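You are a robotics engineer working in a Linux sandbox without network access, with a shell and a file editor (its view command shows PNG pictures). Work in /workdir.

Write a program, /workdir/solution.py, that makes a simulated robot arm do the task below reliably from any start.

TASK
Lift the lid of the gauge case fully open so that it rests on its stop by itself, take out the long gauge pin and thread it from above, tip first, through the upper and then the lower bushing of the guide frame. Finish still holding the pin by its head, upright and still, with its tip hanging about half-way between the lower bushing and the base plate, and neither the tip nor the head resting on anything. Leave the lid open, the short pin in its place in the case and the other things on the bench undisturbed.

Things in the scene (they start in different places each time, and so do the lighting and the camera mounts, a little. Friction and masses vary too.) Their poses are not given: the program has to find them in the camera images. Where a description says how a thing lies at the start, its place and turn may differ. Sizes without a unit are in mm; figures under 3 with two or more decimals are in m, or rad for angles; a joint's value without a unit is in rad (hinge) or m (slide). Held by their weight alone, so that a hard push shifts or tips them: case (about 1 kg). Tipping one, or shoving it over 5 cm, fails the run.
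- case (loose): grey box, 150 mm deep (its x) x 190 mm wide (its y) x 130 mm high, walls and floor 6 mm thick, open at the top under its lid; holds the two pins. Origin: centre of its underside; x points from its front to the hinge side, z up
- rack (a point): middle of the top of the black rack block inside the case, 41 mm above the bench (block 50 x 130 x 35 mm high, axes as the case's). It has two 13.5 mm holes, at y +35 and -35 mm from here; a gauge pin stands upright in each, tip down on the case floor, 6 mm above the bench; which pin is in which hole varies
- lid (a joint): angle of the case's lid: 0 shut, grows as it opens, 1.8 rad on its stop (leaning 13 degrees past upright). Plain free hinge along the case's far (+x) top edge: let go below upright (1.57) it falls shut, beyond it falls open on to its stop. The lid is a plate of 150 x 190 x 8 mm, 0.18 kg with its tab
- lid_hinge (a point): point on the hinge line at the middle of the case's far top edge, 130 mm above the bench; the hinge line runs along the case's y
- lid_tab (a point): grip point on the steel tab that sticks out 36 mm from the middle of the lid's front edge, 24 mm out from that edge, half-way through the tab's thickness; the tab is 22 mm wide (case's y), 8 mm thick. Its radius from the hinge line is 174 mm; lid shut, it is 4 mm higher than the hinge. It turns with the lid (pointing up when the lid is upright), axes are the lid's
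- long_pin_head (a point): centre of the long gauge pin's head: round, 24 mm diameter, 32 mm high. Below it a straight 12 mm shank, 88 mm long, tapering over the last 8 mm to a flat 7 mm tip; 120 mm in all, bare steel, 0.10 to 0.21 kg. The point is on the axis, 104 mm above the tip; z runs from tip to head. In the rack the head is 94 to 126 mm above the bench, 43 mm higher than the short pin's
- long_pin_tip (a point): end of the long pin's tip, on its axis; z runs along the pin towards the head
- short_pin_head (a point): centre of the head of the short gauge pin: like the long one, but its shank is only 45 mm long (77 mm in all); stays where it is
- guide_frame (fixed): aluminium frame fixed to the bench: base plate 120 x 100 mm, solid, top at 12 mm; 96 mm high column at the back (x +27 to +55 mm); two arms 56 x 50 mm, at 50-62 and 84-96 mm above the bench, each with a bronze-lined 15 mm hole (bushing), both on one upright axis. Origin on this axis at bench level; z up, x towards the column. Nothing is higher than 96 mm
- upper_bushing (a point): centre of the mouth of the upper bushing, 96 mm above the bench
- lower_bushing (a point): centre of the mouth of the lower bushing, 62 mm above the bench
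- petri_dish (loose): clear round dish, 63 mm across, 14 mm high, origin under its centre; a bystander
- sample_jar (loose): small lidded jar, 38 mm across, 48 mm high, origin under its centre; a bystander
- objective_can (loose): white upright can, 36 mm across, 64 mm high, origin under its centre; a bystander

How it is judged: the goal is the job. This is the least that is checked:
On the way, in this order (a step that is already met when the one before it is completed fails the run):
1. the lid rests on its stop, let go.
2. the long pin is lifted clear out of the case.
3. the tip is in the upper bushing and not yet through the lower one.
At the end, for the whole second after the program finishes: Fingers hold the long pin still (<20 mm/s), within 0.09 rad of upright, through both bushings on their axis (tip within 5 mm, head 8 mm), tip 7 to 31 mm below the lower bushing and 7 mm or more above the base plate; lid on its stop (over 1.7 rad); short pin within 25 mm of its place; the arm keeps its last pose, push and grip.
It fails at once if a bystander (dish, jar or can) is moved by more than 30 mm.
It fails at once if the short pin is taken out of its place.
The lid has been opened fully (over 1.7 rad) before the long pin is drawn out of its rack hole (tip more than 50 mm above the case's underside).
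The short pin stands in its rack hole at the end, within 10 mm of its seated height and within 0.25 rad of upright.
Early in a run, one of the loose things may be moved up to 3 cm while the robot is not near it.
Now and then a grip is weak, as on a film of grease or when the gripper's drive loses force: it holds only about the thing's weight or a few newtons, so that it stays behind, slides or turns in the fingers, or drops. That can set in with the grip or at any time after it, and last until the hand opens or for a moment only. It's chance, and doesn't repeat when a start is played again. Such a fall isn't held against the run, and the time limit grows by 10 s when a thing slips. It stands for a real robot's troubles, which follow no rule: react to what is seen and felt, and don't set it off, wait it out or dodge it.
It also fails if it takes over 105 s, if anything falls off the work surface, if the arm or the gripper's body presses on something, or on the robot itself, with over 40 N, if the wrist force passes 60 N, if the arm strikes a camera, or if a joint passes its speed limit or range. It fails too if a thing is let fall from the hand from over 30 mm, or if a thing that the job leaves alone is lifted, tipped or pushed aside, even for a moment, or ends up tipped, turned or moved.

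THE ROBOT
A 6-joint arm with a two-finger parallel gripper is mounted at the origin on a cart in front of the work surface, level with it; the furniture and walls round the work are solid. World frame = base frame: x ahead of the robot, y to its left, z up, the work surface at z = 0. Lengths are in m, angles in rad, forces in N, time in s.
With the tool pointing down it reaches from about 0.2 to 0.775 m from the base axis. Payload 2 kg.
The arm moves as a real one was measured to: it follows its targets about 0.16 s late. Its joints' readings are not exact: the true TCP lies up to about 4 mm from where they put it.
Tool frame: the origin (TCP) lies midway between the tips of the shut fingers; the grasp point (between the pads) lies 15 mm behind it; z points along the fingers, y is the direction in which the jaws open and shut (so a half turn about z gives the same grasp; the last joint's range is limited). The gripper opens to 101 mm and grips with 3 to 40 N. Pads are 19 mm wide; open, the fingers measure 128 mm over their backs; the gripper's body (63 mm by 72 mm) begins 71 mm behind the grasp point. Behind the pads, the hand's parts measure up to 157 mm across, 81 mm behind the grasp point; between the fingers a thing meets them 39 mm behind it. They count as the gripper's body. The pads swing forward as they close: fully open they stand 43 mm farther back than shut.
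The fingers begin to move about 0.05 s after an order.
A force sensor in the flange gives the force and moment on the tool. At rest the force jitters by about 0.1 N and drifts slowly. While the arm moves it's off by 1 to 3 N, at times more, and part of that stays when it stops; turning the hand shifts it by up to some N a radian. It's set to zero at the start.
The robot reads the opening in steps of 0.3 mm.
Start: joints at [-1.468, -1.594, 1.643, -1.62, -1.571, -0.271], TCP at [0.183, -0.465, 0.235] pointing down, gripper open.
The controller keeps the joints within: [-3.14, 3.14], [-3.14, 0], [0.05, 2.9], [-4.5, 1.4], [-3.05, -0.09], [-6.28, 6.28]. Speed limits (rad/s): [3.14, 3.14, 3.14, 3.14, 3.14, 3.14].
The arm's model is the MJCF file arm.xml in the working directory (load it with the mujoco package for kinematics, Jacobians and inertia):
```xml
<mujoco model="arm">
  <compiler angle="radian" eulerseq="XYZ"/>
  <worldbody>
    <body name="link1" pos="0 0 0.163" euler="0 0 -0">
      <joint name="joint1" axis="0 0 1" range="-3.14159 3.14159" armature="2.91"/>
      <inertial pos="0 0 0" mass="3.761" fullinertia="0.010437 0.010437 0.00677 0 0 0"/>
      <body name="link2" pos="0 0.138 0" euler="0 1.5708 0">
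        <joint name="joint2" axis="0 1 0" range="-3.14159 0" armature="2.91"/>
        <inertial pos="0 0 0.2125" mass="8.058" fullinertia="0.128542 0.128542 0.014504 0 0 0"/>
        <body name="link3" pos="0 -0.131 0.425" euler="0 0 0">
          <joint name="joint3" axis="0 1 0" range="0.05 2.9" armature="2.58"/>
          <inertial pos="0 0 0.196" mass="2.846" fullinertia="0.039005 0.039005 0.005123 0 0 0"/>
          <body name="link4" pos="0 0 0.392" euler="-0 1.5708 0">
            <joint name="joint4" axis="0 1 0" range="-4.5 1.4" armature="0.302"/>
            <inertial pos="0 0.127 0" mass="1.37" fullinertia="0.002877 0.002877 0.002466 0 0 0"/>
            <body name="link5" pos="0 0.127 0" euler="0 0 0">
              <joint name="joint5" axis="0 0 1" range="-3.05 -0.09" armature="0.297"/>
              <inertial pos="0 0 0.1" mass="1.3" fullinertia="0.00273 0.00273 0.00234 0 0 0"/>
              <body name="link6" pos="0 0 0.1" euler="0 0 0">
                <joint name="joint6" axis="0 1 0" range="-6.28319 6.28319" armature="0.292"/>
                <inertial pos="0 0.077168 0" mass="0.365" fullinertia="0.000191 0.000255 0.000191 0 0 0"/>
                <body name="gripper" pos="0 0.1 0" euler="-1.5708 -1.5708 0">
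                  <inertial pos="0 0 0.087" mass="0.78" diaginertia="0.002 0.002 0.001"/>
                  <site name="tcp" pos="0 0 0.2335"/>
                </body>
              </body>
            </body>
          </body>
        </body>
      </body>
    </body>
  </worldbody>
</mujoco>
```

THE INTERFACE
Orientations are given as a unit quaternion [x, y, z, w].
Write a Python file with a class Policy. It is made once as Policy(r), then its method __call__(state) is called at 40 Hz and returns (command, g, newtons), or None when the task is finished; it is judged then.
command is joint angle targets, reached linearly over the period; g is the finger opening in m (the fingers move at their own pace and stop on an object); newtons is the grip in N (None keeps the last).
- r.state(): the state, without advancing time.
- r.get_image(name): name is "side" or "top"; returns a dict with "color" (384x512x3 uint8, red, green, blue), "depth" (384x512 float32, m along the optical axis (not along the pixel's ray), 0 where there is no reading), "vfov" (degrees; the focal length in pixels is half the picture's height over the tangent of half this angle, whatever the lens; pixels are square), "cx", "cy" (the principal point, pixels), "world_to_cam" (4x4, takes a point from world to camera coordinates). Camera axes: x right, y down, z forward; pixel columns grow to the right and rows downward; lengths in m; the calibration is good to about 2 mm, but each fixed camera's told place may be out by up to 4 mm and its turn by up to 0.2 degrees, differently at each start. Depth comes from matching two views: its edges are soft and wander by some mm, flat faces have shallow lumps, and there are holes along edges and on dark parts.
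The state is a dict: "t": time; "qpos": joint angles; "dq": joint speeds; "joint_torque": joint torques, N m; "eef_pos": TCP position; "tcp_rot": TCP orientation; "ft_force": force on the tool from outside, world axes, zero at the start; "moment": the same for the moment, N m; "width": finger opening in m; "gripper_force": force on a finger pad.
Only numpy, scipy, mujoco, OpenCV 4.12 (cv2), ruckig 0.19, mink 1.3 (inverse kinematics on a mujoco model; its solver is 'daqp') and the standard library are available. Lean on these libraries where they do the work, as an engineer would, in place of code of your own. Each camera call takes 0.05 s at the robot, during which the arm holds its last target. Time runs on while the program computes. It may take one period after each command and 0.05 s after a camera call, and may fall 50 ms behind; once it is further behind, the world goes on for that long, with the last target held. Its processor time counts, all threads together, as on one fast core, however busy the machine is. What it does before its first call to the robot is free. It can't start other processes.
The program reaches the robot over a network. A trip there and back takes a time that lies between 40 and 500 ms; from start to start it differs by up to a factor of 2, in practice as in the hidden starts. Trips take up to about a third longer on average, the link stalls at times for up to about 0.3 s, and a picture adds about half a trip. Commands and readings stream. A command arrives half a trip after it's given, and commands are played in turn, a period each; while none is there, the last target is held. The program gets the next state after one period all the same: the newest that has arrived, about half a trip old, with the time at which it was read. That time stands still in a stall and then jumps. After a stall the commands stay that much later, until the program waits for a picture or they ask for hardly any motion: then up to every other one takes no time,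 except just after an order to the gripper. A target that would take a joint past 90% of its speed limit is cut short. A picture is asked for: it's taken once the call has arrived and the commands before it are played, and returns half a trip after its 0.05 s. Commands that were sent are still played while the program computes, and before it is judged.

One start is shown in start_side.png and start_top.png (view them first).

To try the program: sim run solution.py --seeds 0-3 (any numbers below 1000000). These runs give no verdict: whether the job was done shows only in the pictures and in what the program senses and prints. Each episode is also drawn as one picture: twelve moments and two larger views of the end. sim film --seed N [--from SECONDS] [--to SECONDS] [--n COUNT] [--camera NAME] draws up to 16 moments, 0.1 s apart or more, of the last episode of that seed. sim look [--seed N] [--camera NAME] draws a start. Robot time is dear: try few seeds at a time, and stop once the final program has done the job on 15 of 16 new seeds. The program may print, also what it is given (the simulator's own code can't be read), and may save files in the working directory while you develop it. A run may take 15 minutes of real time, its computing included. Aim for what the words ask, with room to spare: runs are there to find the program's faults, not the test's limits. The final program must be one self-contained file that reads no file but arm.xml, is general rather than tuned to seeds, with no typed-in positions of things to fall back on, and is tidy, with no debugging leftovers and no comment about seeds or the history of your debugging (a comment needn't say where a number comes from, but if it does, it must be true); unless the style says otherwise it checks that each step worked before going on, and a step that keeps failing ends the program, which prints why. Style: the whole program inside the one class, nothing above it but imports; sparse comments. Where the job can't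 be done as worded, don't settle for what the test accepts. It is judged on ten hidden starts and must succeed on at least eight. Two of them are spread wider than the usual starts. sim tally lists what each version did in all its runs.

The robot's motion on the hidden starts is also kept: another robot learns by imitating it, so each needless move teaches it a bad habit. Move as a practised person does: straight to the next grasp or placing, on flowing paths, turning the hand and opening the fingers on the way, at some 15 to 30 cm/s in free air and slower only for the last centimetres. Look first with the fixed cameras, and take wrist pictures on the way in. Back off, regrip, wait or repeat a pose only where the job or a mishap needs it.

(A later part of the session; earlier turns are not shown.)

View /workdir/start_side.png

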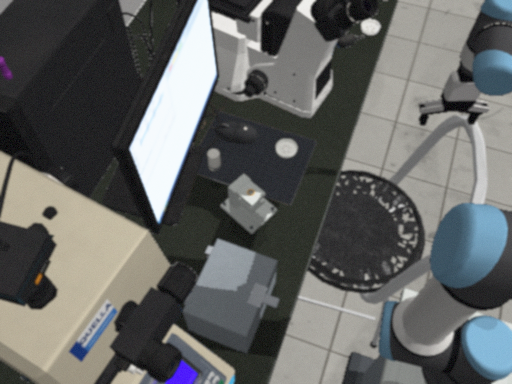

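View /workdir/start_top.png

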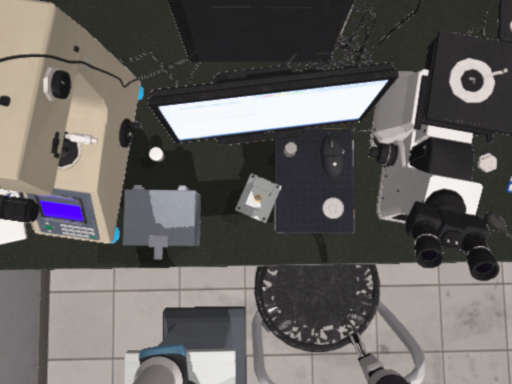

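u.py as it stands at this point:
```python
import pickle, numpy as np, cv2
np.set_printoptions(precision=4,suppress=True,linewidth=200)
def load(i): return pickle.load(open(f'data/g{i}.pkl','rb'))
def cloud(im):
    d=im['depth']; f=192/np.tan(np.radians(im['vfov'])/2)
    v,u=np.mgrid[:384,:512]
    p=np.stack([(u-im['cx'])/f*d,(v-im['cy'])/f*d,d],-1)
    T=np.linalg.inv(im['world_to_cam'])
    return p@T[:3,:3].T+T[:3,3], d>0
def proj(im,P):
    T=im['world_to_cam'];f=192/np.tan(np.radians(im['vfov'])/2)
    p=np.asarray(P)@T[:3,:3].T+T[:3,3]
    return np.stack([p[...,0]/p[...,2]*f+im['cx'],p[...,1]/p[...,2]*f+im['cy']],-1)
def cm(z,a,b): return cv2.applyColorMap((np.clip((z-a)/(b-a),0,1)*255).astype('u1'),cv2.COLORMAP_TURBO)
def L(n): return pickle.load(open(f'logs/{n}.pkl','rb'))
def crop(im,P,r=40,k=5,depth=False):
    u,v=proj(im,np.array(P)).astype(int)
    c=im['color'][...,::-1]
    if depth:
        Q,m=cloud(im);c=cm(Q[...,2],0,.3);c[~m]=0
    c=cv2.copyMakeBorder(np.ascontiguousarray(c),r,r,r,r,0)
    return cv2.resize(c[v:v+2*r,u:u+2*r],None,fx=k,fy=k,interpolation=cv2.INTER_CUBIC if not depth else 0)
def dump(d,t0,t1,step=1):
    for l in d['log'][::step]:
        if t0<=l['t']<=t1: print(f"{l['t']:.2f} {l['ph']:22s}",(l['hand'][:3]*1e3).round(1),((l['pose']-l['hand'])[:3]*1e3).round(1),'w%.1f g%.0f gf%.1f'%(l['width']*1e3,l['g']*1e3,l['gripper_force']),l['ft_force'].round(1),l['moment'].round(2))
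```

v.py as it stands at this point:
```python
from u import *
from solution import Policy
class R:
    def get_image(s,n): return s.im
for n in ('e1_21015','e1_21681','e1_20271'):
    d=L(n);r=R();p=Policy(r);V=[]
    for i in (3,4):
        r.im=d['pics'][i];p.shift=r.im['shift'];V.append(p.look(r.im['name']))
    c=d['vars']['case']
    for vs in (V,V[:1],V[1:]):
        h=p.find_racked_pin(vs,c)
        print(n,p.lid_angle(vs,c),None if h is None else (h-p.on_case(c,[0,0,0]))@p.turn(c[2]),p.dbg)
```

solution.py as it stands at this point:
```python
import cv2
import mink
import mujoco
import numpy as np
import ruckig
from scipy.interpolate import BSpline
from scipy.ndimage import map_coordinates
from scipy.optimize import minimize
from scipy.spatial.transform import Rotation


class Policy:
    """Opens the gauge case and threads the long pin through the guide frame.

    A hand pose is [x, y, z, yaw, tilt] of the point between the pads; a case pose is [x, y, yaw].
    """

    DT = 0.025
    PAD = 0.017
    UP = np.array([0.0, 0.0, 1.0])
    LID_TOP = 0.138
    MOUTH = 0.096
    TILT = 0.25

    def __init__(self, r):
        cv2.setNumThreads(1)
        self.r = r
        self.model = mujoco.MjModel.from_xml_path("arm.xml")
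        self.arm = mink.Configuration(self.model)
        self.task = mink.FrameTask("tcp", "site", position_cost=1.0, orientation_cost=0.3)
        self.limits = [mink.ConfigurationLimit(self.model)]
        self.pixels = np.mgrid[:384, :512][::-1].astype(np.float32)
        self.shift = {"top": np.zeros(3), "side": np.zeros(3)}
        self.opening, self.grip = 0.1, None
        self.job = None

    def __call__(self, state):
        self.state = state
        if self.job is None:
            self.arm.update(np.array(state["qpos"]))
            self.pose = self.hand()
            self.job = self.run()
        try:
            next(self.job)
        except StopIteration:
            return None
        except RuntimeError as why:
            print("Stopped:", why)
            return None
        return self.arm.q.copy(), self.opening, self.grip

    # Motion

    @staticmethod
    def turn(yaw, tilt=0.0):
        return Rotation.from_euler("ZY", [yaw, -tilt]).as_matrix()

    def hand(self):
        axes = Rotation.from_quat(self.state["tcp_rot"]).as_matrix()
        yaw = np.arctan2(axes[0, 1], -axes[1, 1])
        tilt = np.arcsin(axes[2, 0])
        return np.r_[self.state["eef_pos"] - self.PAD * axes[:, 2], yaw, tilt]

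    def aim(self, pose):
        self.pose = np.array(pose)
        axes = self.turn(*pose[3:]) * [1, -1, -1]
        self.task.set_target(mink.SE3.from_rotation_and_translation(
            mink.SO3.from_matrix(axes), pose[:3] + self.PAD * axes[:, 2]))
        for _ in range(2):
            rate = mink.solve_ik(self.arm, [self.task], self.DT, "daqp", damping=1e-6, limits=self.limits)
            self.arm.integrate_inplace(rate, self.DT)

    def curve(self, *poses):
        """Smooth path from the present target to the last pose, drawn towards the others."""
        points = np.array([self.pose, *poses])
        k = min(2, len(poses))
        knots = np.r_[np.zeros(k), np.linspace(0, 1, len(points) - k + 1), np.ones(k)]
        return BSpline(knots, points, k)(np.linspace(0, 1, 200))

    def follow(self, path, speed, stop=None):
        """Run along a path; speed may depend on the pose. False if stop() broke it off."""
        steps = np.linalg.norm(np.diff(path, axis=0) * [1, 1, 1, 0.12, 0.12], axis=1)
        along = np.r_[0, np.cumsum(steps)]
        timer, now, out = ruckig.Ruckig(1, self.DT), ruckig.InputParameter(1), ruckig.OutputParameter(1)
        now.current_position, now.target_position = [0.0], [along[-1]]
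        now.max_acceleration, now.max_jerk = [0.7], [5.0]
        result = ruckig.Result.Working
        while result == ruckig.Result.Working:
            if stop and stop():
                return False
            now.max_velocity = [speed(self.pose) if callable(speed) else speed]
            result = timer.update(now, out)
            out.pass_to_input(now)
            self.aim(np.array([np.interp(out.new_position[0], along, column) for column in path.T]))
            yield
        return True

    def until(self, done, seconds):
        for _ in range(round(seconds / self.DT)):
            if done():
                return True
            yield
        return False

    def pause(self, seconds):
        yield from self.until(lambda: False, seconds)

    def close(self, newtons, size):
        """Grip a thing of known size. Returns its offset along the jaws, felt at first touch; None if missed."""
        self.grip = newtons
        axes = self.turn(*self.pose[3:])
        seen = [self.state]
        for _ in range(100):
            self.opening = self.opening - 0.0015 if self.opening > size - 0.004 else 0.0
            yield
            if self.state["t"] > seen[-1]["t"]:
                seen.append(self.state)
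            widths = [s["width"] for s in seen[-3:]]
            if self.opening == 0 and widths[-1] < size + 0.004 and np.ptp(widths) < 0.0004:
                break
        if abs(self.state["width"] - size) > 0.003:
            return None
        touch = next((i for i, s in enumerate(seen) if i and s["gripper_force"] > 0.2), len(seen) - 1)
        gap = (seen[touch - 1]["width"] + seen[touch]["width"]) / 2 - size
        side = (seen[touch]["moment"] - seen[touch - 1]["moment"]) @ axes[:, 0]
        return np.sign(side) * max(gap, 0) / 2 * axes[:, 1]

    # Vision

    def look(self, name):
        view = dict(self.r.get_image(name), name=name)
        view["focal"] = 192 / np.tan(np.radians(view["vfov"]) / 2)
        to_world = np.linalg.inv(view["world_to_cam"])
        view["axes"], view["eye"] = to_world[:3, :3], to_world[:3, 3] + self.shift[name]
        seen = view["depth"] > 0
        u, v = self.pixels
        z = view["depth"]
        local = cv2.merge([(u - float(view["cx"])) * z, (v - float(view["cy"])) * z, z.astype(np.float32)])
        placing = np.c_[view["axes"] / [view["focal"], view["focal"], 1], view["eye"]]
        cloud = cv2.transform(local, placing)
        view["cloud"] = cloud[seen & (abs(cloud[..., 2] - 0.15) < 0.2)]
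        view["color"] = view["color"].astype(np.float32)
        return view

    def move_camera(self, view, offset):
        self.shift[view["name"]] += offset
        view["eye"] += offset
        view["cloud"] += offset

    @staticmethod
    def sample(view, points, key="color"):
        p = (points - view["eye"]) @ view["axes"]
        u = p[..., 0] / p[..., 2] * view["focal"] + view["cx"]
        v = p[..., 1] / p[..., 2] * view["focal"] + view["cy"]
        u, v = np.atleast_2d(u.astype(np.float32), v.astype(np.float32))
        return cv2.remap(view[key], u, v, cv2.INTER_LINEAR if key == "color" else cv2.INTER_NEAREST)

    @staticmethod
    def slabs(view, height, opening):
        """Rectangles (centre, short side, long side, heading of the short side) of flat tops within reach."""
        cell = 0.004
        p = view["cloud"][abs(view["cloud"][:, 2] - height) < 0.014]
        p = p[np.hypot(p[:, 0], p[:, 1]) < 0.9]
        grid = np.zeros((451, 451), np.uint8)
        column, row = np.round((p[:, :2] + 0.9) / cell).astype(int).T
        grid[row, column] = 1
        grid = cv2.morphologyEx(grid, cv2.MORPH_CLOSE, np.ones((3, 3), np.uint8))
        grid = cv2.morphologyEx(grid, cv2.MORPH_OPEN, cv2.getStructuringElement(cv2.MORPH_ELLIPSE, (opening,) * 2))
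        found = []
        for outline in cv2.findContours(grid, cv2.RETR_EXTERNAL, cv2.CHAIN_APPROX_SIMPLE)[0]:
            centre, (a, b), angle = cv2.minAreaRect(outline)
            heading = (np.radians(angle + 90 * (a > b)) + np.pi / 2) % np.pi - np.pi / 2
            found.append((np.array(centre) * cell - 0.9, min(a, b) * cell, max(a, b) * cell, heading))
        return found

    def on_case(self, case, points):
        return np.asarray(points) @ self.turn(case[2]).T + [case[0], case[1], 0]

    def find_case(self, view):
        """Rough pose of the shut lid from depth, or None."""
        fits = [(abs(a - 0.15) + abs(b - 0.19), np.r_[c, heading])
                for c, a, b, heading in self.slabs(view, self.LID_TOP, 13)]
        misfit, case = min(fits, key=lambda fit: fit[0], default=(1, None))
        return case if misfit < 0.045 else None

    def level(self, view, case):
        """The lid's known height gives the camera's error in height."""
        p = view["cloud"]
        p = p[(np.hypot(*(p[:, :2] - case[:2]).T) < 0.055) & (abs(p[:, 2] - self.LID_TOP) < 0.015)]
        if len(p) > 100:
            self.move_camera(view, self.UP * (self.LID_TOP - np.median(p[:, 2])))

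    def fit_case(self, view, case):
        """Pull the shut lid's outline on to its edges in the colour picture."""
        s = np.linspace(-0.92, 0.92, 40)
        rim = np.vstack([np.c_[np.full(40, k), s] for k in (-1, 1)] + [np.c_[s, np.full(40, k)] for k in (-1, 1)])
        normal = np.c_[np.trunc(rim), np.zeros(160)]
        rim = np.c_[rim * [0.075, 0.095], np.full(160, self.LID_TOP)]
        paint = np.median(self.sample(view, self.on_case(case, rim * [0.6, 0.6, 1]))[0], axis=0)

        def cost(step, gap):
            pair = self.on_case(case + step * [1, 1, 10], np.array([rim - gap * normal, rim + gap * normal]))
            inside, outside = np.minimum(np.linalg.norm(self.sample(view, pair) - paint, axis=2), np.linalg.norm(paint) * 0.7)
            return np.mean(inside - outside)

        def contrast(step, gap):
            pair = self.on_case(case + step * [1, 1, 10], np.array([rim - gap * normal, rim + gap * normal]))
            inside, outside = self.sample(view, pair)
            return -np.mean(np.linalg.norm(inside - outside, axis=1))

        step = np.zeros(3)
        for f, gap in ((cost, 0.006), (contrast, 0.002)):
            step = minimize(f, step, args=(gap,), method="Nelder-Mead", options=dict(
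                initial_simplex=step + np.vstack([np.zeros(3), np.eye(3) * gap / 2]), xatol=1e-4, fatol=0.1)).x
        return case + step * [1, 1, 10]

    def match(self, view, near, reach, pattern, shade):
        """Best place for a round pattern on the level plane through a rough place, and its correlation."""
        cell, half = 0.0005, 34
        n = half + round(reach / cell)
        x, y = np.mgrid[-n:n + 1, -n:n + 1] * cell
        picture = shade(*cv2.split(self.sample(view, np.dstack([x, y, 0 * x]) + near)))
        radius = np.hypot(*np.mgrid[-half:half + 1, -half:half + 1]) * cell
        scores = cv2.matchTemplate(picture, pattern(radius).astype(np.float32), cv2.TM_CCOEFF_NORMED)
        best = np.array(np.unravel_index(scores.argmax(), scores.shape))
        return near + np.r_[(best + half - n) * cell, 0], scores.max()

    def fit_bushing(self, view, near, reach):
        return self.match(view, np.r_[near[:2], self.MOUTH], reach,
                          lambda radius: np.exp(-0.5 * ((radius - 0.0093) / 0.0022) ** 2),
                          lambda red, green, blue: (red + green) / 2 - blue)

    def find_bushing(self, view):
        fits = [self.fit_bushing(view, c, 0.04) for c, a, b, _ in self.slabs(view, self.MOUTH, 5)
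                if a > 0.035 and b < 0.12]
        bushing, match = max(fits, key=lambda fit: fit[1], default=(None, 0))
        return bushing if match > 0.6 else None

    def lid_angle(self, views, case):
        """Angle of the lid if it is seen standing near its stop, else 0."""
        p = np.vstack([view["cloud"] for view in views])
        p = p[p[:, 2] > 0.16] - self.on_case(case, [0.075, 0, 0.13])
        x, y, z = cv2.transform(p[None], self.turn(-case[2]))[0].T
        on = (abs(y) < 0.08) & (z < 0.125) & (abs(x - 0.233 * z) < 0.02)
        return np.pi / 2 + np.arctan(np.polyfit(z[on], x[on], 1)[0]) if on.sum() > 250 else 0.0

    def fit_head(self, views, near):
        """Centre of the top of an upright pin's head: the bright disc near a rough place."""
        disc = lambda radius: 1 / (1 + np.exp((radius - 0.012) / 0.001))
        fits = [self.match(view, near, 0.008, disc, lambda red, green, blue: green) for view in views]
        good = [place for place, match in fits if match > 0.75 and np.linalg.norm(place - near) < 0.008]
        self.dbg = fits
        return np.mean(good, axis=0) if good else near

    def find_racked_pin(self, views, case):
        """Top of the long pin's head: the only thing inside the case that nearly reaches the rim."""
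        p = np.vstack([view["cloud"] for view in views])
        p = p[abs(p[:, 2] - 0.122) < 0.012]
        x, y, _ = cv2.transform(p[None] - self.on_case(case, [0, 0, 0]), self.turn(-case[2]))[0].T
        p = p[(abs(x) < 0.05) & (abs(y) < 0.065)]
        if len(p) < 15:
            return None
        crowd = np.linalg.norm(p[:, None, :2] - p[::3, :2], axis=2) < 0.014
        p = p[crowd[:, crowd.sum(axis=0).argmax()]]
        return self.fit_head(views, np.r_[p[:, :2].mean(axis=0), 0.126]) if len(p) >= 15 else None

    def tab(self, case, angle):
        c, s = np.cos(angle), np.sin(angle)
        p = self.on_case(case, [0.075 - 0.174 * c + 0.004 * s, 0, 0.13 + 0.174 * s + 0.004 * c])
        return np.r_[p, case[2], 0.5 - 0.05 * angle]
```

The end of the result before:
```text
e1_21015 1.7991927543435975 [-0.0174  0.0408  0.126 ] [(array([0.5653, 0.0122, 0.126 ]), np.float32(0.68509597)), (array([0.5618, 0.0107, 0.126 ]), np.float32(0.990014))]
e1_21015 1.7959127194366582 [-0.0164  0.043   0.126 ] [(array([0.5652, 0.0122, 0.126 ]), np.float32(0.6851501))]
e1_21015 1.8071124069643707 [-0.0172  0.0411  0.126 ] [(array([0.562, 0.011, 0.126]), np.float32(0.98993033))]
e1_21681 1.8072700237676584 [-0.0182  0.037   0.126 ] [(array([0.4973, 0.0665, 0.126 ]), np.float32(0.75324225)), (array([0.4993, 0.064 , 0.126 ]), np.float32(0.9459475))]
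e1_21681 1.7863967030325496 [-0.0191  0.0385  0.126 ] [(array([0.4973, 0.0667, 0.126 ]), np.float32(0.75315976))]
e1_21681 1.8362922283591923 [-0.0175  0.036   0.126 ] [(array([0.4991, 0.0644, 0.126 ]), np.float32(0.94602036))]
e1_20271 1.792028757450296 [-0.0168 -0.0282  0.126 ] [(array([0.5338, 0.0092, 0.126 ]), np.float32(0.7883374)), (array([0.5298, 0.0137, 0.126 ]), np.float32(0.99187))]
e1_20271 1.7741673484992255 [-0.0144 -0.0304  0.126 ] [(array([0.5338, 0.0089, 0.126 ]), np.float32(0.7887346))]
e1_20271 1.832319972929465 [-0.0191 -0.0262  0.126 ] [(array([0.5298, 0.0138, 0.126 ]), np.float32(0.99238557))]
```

```bash
cd /workdir; python - <<'E'
s=open('solution.py').read()
s=s.replace('''        good = [place for place, match in fits if match > 0.75 and np.linalg.norm(place - near) < 0.008]
        self.dbg = fits
        return np.mean(good, axis=0) if good else near
''','''        place, match = max(fits, key=lambda fit: fit[1])
        return place if match > 0.7 else near
''').replace("TILT = 0.25","TILT = 0.15")
s+='''
    def facing(self, view, point):
        """Axes across, up and towards the camera at a point."""
        to_eye = view["eye"] - point
        to_eye /= np.linalg.norm(to_eye)
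        across = np.cross(self.UP, to_eye)
        across /= np.linalg.norm(across)
        return across, np.cross(to_eye, across), to_eye

    def fit_tip(self, view, near):
        """Where the hanging pin's tip is seen, on the level plane through its expected place, and the correlation."""
        cell = 0.0005
        across, up, to_eye = self.facing(view, near)
        t, s = np.mgrid[-64:101, -56:57] * cell
        picture = self.sample(view, near + s[..., None] * across + t[..., None] * up).mean(axis=2)
        t, s = np.mgrid[-24:57, -26:27] * cell
        shape = np.zeros(t.shape, np.float32)
        for length in np.arange(0, 0.07, 0.002):
            radius = np.interp(length, [0, 0.008], [0.0035, 0.006])
            shape[np.hypot(s, (t - length * up[2]) / to_eye[2]) < radius] = 1
        scores = cv2.matchTemplate(picture, cv2.GaussianBlur(shape, None, 4), cv2.TM_CCOEFF_NORMED)
        dt, ds = (np.array(np.unravel_index(scores.argmax(), scores.shape)) - [40, 30]) * cell
        seen = ds * across + dt * up
        return near + seen - to_eye * seen[2] / to_eye[2], scores.max()
'''
open('solution.py','w').write(s)
E
cat > exp2.py <<'E'

    def run(self):
        top, side = self.look("top"), self.look("side")
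        c = self.find_case(top); self.level(top, c); self.level(side, c)
        a, b = self.fit_case(top, c), self.fit_case(side, c)
        case = (a + b) / 2
        self.move_camera(top, np.r_[(case - a)[:2], 0]); self.move_camera(side, np.r_[(case - b)[:2], 0])
        self.case = case
        B = self.fit_bushing(side, self.find_bushing(top), 0.005)[0]
        g = self.tab(case, 0)
        back = np.r_[self.turn(*g[3:])[:, 2], 0, 0]
        self.opening = 0.046
        yield from self.follow(self.curve(g + 0.12 * back, g + 0.05 * back), 0.3)
        top = self.look("top"); case = self.fit_case(top, self.find_case(top)); g = self.tab(case, 0)
        yield from self.follow(self.curve(g), 0.12)
        off = yield from self.close(5, .022)
        print('case', case, 'B', B, 'tab off', off * 1e3)
        self.shift['top'] += off; self.shift['side'] += off; B += off; self.bushing = B
        yield from self.follow(np.array([self.tab(case, a) for a in np.linspace(0, 1.75, 100)]), 0.18)
        self.opening = 0.046
        yield from self.pause(.25)
        V = [self.look('top'), self.look('side')]
        H = self.find_racked_pin(V, case)
        print('lid', self.lid_angle(V, case), H)
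        h = np.r_[H[:2], .110, case[2], self.TILT]
        up = np.array([0, 0, 1., 0, 0])
        yield from self.follow(self.curve(h + .17 * up, h + .06 * up, h), lambda p: .25 if p[2] > .18 else .1)
        off = yield from self.close(20, .024)
        print('pin off', off * 1e3, self.state['width'])
        ac = self.facing(V[1], B)[0]
        yaw = np.arctan2(-ac[1], -ac[0]) + np.pi / 2
        e = np.r_[B + [0, 0, .104 + .065], yaw, h[4]]
        yield from self.follow(self.curve(h + .16 * up, h + .16 * up, e), .2)
        yield from self.pause(.3)
        side = self.look('side')
        nom = e[:3] - [0, 0, .104]
        tip, m = self.fit_tip(side, nom)
        print('yaw', yaw, 'tip-nom', (tip - nom) * 1e3, m)
        e[:2] -= (tip - nom)[:2]
        self.look('side')
        f = e.copy(); f[2] = .096 + .104 - .016
        yield from self.follow(self.curve(e - .02 * up, f + .025 * up), .1)
        yield from self.pause(.5)
        F0 = self.state['ft_force']
        ok = yield from self.follow(self.curve(f), .02, lambda: self.state['ft_force'][2] - F0[2] > 5)
        print('in', ok)
        if not ok: return
        yield from self.pause(.5)
        cen = []
        for ax in (0, 1):
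            res = []
            for sg in (1, -1):
                d = np.zeros(5); d[ax] = sg
                f0 = f.copy()
                if ax == 0 and sg == 1: M0 = np.array(self.M0)
                hit = lambda: -sg * (self.state['moment'] - M0)[1 - ax] * (1 if ax else -1) > .35
                yield from self.follow(self.curve(f + .006 * d), .003, hit)
                res.append((self.hand() - f)[ax])
                yield from self.follow(self.curve(f), .03)
                yield from self.pause(.5)
            print('walls', ax, np.array(res) * 1e3, 'centre', np.mean(res) * 1e3)
            cen.append(np.mean(res))
        f[:2] += cen; self.truth = np.array(cen)
        yield from self.follow(self.curve(f), .03)
        f[2] = .135
        yield from self.follow(self.curve(f), .04)
        yield from self.pause(.5); self.look('side')
        self.opening = .03
        yield from self.pause(.8)
        self.opening = 0
        yield from self.pause(.6); self.look('side'); print(self.state['width'])
        yield
E
sed -i "s/        F0 = self.state\['ft_force'\]/&; self.M0 = self.state['moment']/" exp2.py
(cat solution.py exp2.py; echo 'TAG="e2"'; cat devtail.py) > dev.py; sim run dev.py --seeds 0-5
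```

```text
seed 0: ran (31.5 s)
  peaks (forces smoothed over 0.04 s; joint_speed as a share of its limit): {'wrist_N': 4.81, 'joint_speed': 0.45}
  printed:
    case [ 0.57077097 -0.03283412 -0.1956519 ] B [ 0.59185132 -0.28760809  0.096     ] tab off [-1.00187153e+00 -5.05517712e+00  3.57595897e-17]
    lid 1.8053154976669417 [0.55987619 0.00260708 0.126     ]
    pin off [6.64722852e-01 3.35401462e+00 5.93145325e-18] 0.023229
    yaw 1.9536747949695026 tip-nom [0.4694506  1.51111579 0.        ] 0.974659
    in True
    walls 0 [ 2.82810712 -0.56753232] centre 1.1302873961160365
    walls 1 [ 1.33524546 -2.39528954] centre -0.5300220423270774
    0.022695
    log logs/e2_21015.pkl
seed 1: ran (17.84 s)
  peaks (forces smoothed over 0.04 s; joint_speed as a share of its limit): {'wrist_N': 52.99, 'joint_speed': 0.42}
  printed:
    case [0.51938207 0.02979513 0.0778035 ] B [ 0.4906001  -0.26019995  0.096     ] tab off [ 2.18970849e-01 -2.80872735e+00  9.77429943e-18]
    lid 1.804986448511678 [0.49829872 0.05952018 0.126     ]
    pin off [-4.78591889e-02  6.13887254e-01  5.34077990e-19] 0.023496
    yaw 1.8114732041455908 tip-nom [ 0.50842803 -4.16921186  0.        ] 0.90919876
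    in False
    log logs/e2_21681.pkl
seed 2: ran (18.86 s)
  peaks (forces smoothed over 0.04 s; joint_speed as a share of its limit): {'wrist_N': 43.65, 'joint_speed': 0.53}
  printed:
    case [ 0.55266431  0.03691123 -0.16297067] B [ 0.55340002 -0.16070007  0.096     ] tab off [-1.13940218e+00 -6.92944940e+00  4.87283824e-17]
    lid 1.7785447910320482 [0.52915927 0.00536771 0.126     ]
    pin off [-0.01326396 -0.08066678 -0.        ] 0.023229
    yaw 1.9460726808801776 tip-nom [ 13.45334285 -21.87292488   0.        ] 0.4767664
    in False
    log logs/e2_20271.pkl
seed 3: ran (18.42 s)
  peaks (forces smoothed over 0.04 s; joint_speed as a share of its limit): {'wrist_N': 46.46, 'joint_speed': 0.48}
  printed:
    case [ 0.57243604 -0.02425322  0.10688829] B [ 0.6157002  -0.23509985  0.096     ] tab off [-0.07980028  0.74373108  0.        ]
    lid 1.802447553423867 [ 0.55779884 -0.06196358  0.126     ]
    pin off [ 0.03720635 -0.34675964 -0.        ] 0.023229
    yaw 2.019519371327672 tip-nom [ 15.96407341 -21.63053681   0.        ] 0.34967712
    in False
    log logs/e2_21136.pkl
seed 4: ran (18.17 s)
  peaks (forces smoothed over 0.04 s; joint_speed as a share of its limit): {'wrist_N': 53.11, 'joint_speed': 0.45}
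  printed:
    case [ 0.5743352  -0.05016855 -0.17111448] B [ 0.52933789 -0.35252704  0.096     ] tab off [-3.54694618e-01 -2.05257904e+00 -1.44537160e-17]
    lid 1.8160330186253364 [ 0.55116585 -0.08233726  0.126     ]
    pin off [-7.07516149e-02 -4.09431873e-01 -7.20777604e-19] 0.023229
    yaw 1.84489469435123 tip-nom [ 1.56070397 -9.24505283  0.        ] 0.6539148
    in False
    log logs/e2_21130.pkl
seed 5: ran (19.01 s)
  peaks (forces smoothed over 0.04 s; joint_speed as a share of its limit): {'wrist_N': 49.85, 'joint_speed': 0.46}
  printed:
    case [ 0.53477894  0.02477858 -0.05074575] B [ 0.47976208 -0.26322705  0.096     ] tab off [-1.15815502e-01 -2.28031080e+00  3.96080738e-18]
    lid 1.779974925968896 [ 0.51346352 -0.00861723  0.126     ]
    pin off [-0.02446163 -0.4816292  -0.        ] 0.023229
    yaw 1.7803318881216945 tip-nom [ 3.92385504 -4.02888597  0.        ] 0.8797142
    in False
    log logs/e2_21223.pkl
seed 0 drawn, picture: /workdir/pics/film_15_0.png
seed 1 drawn, picture: /workdir/pics/film_15_1.png
seed 2 drawn, picture: /workdir/pics/film_15_2.png
seed 3 drawn, picture: /workdir/pics/film_15_3.png
seed 4 drawn, picture: /workdir/pics/film_15_4.png
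seed 5 drawn, picture: /workdir/pics/film_15_5.png
6 run
```

```bash
cd /workdir; cat > v.py <<'E'
from u import *
row=[]
def mark(im,P,C,r,k):
    c=crop(im,C,r,k);o=proj(im,np.array(C)).astype(int)-r
    for p in P:
        q=((proj(im,np.array(p))-o+.5)*k).astype(int);cv2.circle(c,tuple(q),2,(0,0,255),-1)
    return c
for n in ('21015','21681','20271','21136','21130','21223'):
    d=L('e2_'+n);im=dict(d['pics'][5]);g=im['pose'][:3]-im['shift']['side']
    row.append(mark(im,[g-[0,0,.104],g+[0,0,.016]],g-[0,0,.06],30,8))
d=L('e2_21015')
for i in (7,8):
    im=d['pics'][i];g=im['pose'][:3]-im['shift']['side'];row.append(mark(im,[g+[0,0,.016]],g,30,8))
cv2.imwrite('a.png',np.vstack([np.hstack(row[:4]),np.hstack(row[4:])]))
d=L('e2_21681');T=d['log'][-1]['t'];dump(d,T-1,T+1)
E
python v.py
```

View /workdir/a.png

```text
15.34 pause:106              [ 490.2 -258.8  209.5] [ 0.1 -0.1 -0.5] w23.2 g0 gf17.8 [-4.4  7.4 -1.9] [-0.34 -0.08  0.08]
15.37 pause:106              [ 490.2 -258.8  209.3] [ 0.1 -0.1 -0.3] w23.2 g0 gf17.8 [-4.3  7.1 -0.9] [-0.32 -0.08  0.07]
15.39 pause:106              [ 490.2 -258.8  209.2] [ 0.1 -0.  -0.2] w23.2 g0 gf17.8 [-4.5  7.3 -1.2] [-0.32 -0.09  0.09]
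15.43 pause:106              [ 490.2 -258.8  209.1] [ 0.1 -0.1 -0.1] w23.2 g0 gf17.8 [-4.2  7.2 -0.9] [-0.32 -0.07  0.09]
15.45 pause:106              [ 490.2 -258.8  209. ] [ 0.1 -0.  -0. ] w23.2 g0 gf17.8 [-4.3  7.1 -1. ] [-0.31 -0.07  0.08]
15.47 pause:106              [ 490.2 -258.8  209. ] [ 0.1 -0.   0. ] w23.2 g0 gf17.8 [-4.4  7.2 -1.1] [-0.31 -0.07  0.06]
15.50 run:338/follow:95      [ 490.3 -258.8  209. ] [ 0.1 -0.   0. ] w23.2 g0 gf17.8 [-4.2  7.2 -1.2] [-0.31 -0.07  0.09]
15.53 run:338/follow:95      [ 490.3 -258.8  208.9] [ 0.1 -0.  -0. ] w23.2 g0 gf17.8 [-4.4  7.4 -1.2] [-0.32 -0.08  0.08]
15.53 run:338/follow:95      [ 490.3 -258.8  208.9] [ 0.1 -0.  -0.3] w23.2 g0 gf17.8 [-4.4  7.4 -1.3] [-0.3  -0.08  0.08]
15.53 run:338/follow:95      [ 490.3 -258.8  208.9] [ 0.1 -0.  -0.7] w23.2 g0 gf17.8 [-4.4  7.4 -1.3] [-0.3  -0.08  0.08]
15.53 run:338/follow:95      [ 490.3 -258.8  208.9] [ 0.1 -0.  -1.2] w23.2 g0 gf17.8 [-4.4  7.4 -1.3] [-0.3  -0.08  0.08]
15.62 run:338/follow:95      [ 490.3 -258.8  208.9] [ 0.1 -0.  -1.6] w23.2 g0 gf17.8 [-4.4  7.2 -1.2] [-0.31 -0.08  0.09]
15.63 run:338/follow:95      [ 490.3 -258.8  208.9] [ 0.1 -0.  -2.1] w23.2 g0 gf17.8 [-4.5  7.2 -1.5] [-0.31 -0.09  0.08]
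15.66 run:338/follow:95      [ 490.3 -258.8  208.9] [ 0.  -0.  -2.6] w23.2 g0 gf17.8 [-4.4  7.3 -1.2] [-0.32 -0.08  0.08]
15.70 run:338/follow:95      [ 490.3 -258.8  208.9] [ 0.1 -0.  -3.1] w23.2 g0 gf17.8 [-4.5  6.9 -1.4] [-0.32 -0.08  0.09]
15.72 run:338/follow:95      [ 490.3 -258.8  208.9] [ 0.1 -0.  -3.6] w23.2 g0 gf17.8 [-4.4  7.  -1.2] [-0.31 -0.07  0.09]
15.75 run:338/follow:95      [ 490.3 -258.8  208.9] [ 0.1 -0.  -4.1] w23.2 g0 gf17.8 [-4.8  7.3 -1.3] [-0.32 -0.07  0.08]
15.78 run:338/follow:95      [ 490.3 -258.8  208.9] [ 0.  -0.  -4.6] w23.2 g0 gf17.8 [-4.4  7.3 -1.4] [-0.32 -0.08  0.08]
15.80 run:338/follow:95      [ 490.3 -258.8  208.8] [ 0.  -0.  -5.1] w23.2 g0 gf17.8 [-4.4  7.3 -1.4] [-0.32 -0.08  0.09]
15.82 run:338/follow:95      [ 490.3 -258.8  208.8] [ 0.  -0.  -5.6] w23.2 g0 gf17.8 [-4.4  7.3 -1.5] [-0.31 -0.08  0.08]
15.84 run:338/follow:95      [ 490.3 -258.8  208.7] [ 0. -0. -6.] w23.2 g0 gf17.8 [-4.7  7.  -1.2] [-0.31 -0.06  0.1 ]
15.88 run:338/follow:95      [ 490.3 -258.8  208.5] [ 0.  -0.  -6.2] w23.2 g0 gf17.8 [-5.   7.1 -1.1] [-0.3  -0.07  0.08]
15.90 run:338/follow:95      [ 490.3 -258.8  208.3] [ 0.  -0.  -6.5] w23.2 g0 gf17.8 [-4.9  7.4 -1.6] [-0.32 -0.07  0.08]
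15.93 run:338/follow:95      [ 490.3 -258.8  208. ] [ 0.  -0.  -6.7] w23.2 g0 gf17.8 [-5.1  7.9 -1.2] [-0.31 -0.08  0.09]
15.95 run:338/follow:95      [ 490.3 -258.8  207.6] [ 0.  -0.  -6.8] w23.2 g0 gf17.8 [-5.   7.1 -0.9] [-0.31 -0.08  0.09]
15.97 run:338/follow:95      [ 490.3 -258.8  207.2] [ 0. -0. -7.] w23.2 g0 gf17.8 [-5.2  7.1 -0.8] [-0.3  -0.07  0.1 ]
16.00 run:338/follow:95      [ 490.3 -258.8  206.8] [ 0. -0. -7.] w23.2 g0 gf17.8 [-5.1  6.6 -0.7] [-0.32 -0.08  0.11]
16.02 run:338/follow:95      [ 490.3 -258.8  206.4] [ 0.  -0.  -7.1] w23.2 g0 gf17.8 [-5.5  7.2 -0.3] [-0.3  -0.08  0.11]
16.05 run:338/follow:95      [ 490.3 -258.8  205.9] [ 0.  -0.  -7.2] w23.2 g0 gf17.8 [-5.4  7.2 -0.7] [-0.3  -0.07  0.09]
16.07 run:338/follow:95      [ 490.3 -258.8  205.4] [ 0.  -0.  -7.2] w23.2 g0 gf17.8 [-5.2  6.7 -0.9] [-0.31 -0.07  0.08]
16.10 run:338/follow:95      [ 490.3 -258.8  205. ] [ 0.  -0.  -7.2] w23.2 g0 gf17.8 [-5.   6.6 -0.4] [-0.29 -0.07  0.09]
16.12 run:338/follow:95      [ 490.3 -258.8  204.5] [ 0.1 -0.  -7.2] w23.2 g0 gf17.8 [-4.9  6.8 -0.9] [-0.31 -0.07  0.09]
16.15 run:338/follow:95      [ 490.3 -258.8  204. ] [ 0.1 -0.  -7.2] w23.2 g0 gf17.8 [-4.6  7.  -1. ] [-0.32 -0.08  0.08]
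16.18 run:338/follow:95      [ 490.3 -258.8  203.5] [ 0.1 -0.  -7.2] w23.2 g0 gf17.8 [-5.3  7.5 -0.6] [-0.31 -0.07  0.1 ]
16.20 run:338/follow:95      [ 490.3 -258.8  203. ] [ 0.  -0.  -7.2] w23.2 g0 gf17.8 [-5.6  7.4 -0.6] [-0.3  -0.08  0.1 ]
16.23 run:338/follow:95      [ 490.3 -258.8  202.5] [ 0.1 -0.  -7.3] w23.2 g0 gf17.8 [-5.3  7.5 -0.5] [-0.31 -0.08  0.09]
16.25 run:338/follow:95      [ 490.2 -258.8  202. ] [ 0.1 -0.  -7.2] w23.2 g0 gf17.8 [-5.1  7.6 -0.9] [-0.3  -0.07  0.1 ]
16.27 run:338/follow:95      [ 490.3 -258.8  201.5] [ 0.1 -0.  -7.3] w23.2 g0 gf17.8 [-4.7  8.3 -0.8] [-0.31 -0.08  0.08]
16.30 run:338/follow:95      [ 490.3 -258.8  201. ] [ 0.1 -0.  -7.3] w23.2 g0 gf17.8 [-4.9  8.2 -0.8] [-0.31 -0.08  0.08]
16.32 run:338/follow:95      [ 490.3 -258.8  200.6] [ 0.  -0.  -7.3] w23.2 g0 gf18.3 [-4.7  8.1  3.2] [-0.08  0.06  0.1 ]
16.34                        [ 490.3 -258.9  200.3] [ 0.  0. -7.] w23.2 g0 gf18.9 [-5.   7.   8.8] [0.1  0.17 0.1 ]
```

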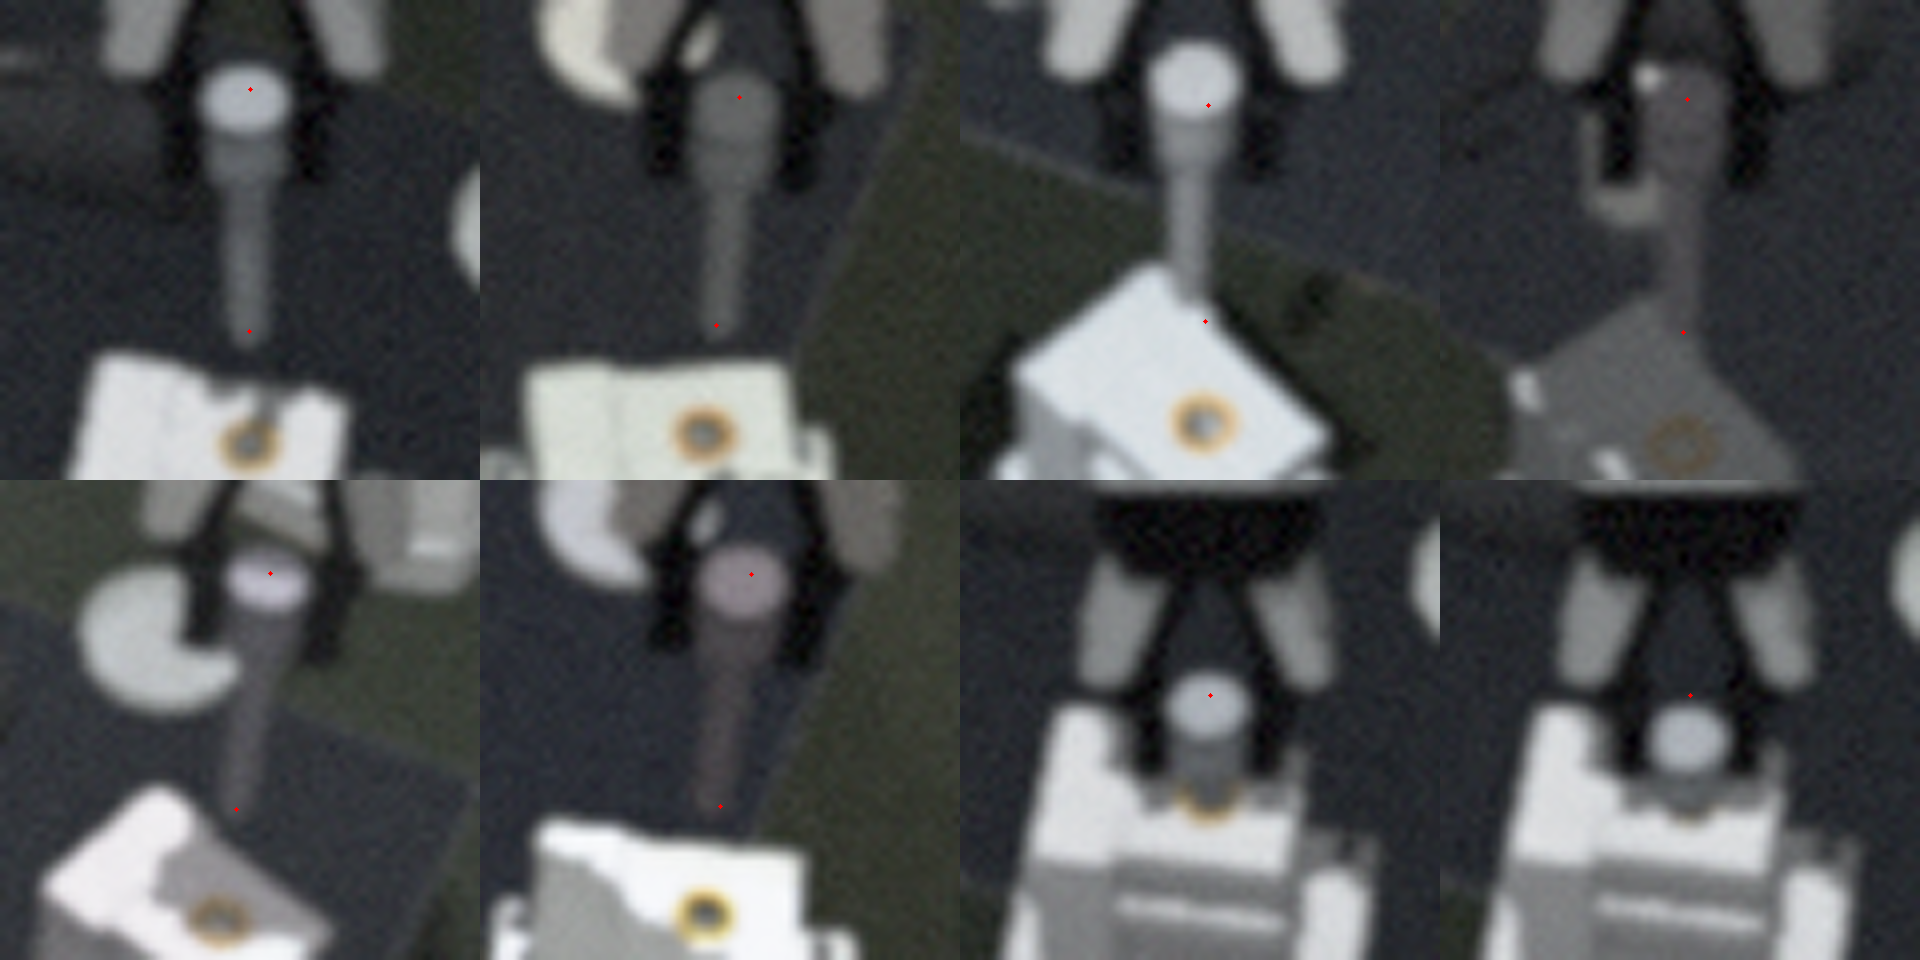

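```bash
cd /workdir; cat > v.py <<'E'
from u import *
row=[]
def ht(im):
    P,m=cloud(im);P=P+im['shift']['side'];g=im['pose'][:3]
    q=P[m]-g; 
    k=(np.hypot(q[:,0],q[:,1])<.011)&(q[:,2]>-.02)&(q[:,2]<.035)
    print(k.sum(),np.percentile(q[k,2],[10,25,50,75,90])*1e3)
    k=(np.hypot(q[:,0],q[:,1])<.02)&(q[:,2]>-.095)&(q[:,2]<-.035)
    if k.any():print('   shank',k.sum(),np.median(q[k],0)*1e3)
    c=cm(P[...,2]-g[2],-.04,.04);c[~m]=0
    u,v=proj(im,g-im['shift']['side']).astype(int)
    row.append(cv2.resize(c[v-20:v+20,u-20:u+20],None,fx=10,fy=10,interpolation=0))
for n in ('21015','21681','20271','21136','21130','21223'):
    d=L('e2_'+n);ht(d['pics'][5]);ht(d['pics'][6]);row.pop()
d=L('e2_21015')
for i in (7,8): ht(d['pics'][i])
cv2.imwrite('a.png',np.vstack([np.hstack(row[:4]),np.hstack(row[4:])]))
E
python v.py
```

View /workdir/a.png

```text
46 [-13.1563   5.3125   9.4955  11.8766  13.3609]
   shank 11 [  4.334   -8.6216 -55.9226]
35 [-14.5384   3.5192   9.7721  11.2042  12.1702]
   shank 24 [  6.9229 -10.0514 -63.8516]
52 [-14.4778  -1.9013   6.3902   9.7512  10.7299]
   shank 39 [  0.56    -6.3643 -66.1637]
70 [-10.621   -1.2709   6.1605  11.3384  13.3316]
   shank 26 [ -0.1466  -7.3904 -73.3359]
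83 [-7.3159  2.3529 10.808  14.1255 16.0619]
   shank 17 [ 11.5007 -12.1962 -62.6625]
89 [-7.7734  0.6943  9.1528 13.5719 15.2988]
   shank 10 [ 10.831  -10.9919 -42.3671]
77 [-7.5783  0.8239  9.4774 11.9675 13.501 ]
   shank 11 [  6.641   -7.9054 -61.4789]
80 [-7.606   1.6909  9.5194 13.451  15.0005]
   shank 11 [  6.4899  -8.8486 -48.8697]
53 [-7.5048 -0.0791  7.3985 10.0698 11.3545]
   shank 12 [  5.9735 -12.9854 -46.131 ]
51 [-12.3501  -2.8237   5.4113   9.2113  11.2545]
   shank 7 [  3.109  -11.5702 -52.7101]
74 [-9.4807  0.0929 10.8675 16.9021 18.2499]
   shank 12 [  3.6449  -6.133  -76.4621]
66 [-11.2434   0.5371  11.3237  14.3933  16.1736]
   shank 26 [  3.9066  -7.0406 -74.2852]
79 [-13.9156  -6.0594   7.4015  13.1195  15.532 ]
   shank 72 [ -4.1698   8.8016 -39.5862]
55 [-14.2579 -10.2847  -7.0437  -4.137   -2.2223]
   shank 48 [ -6.0232  11.1069 -38.155 ]
```

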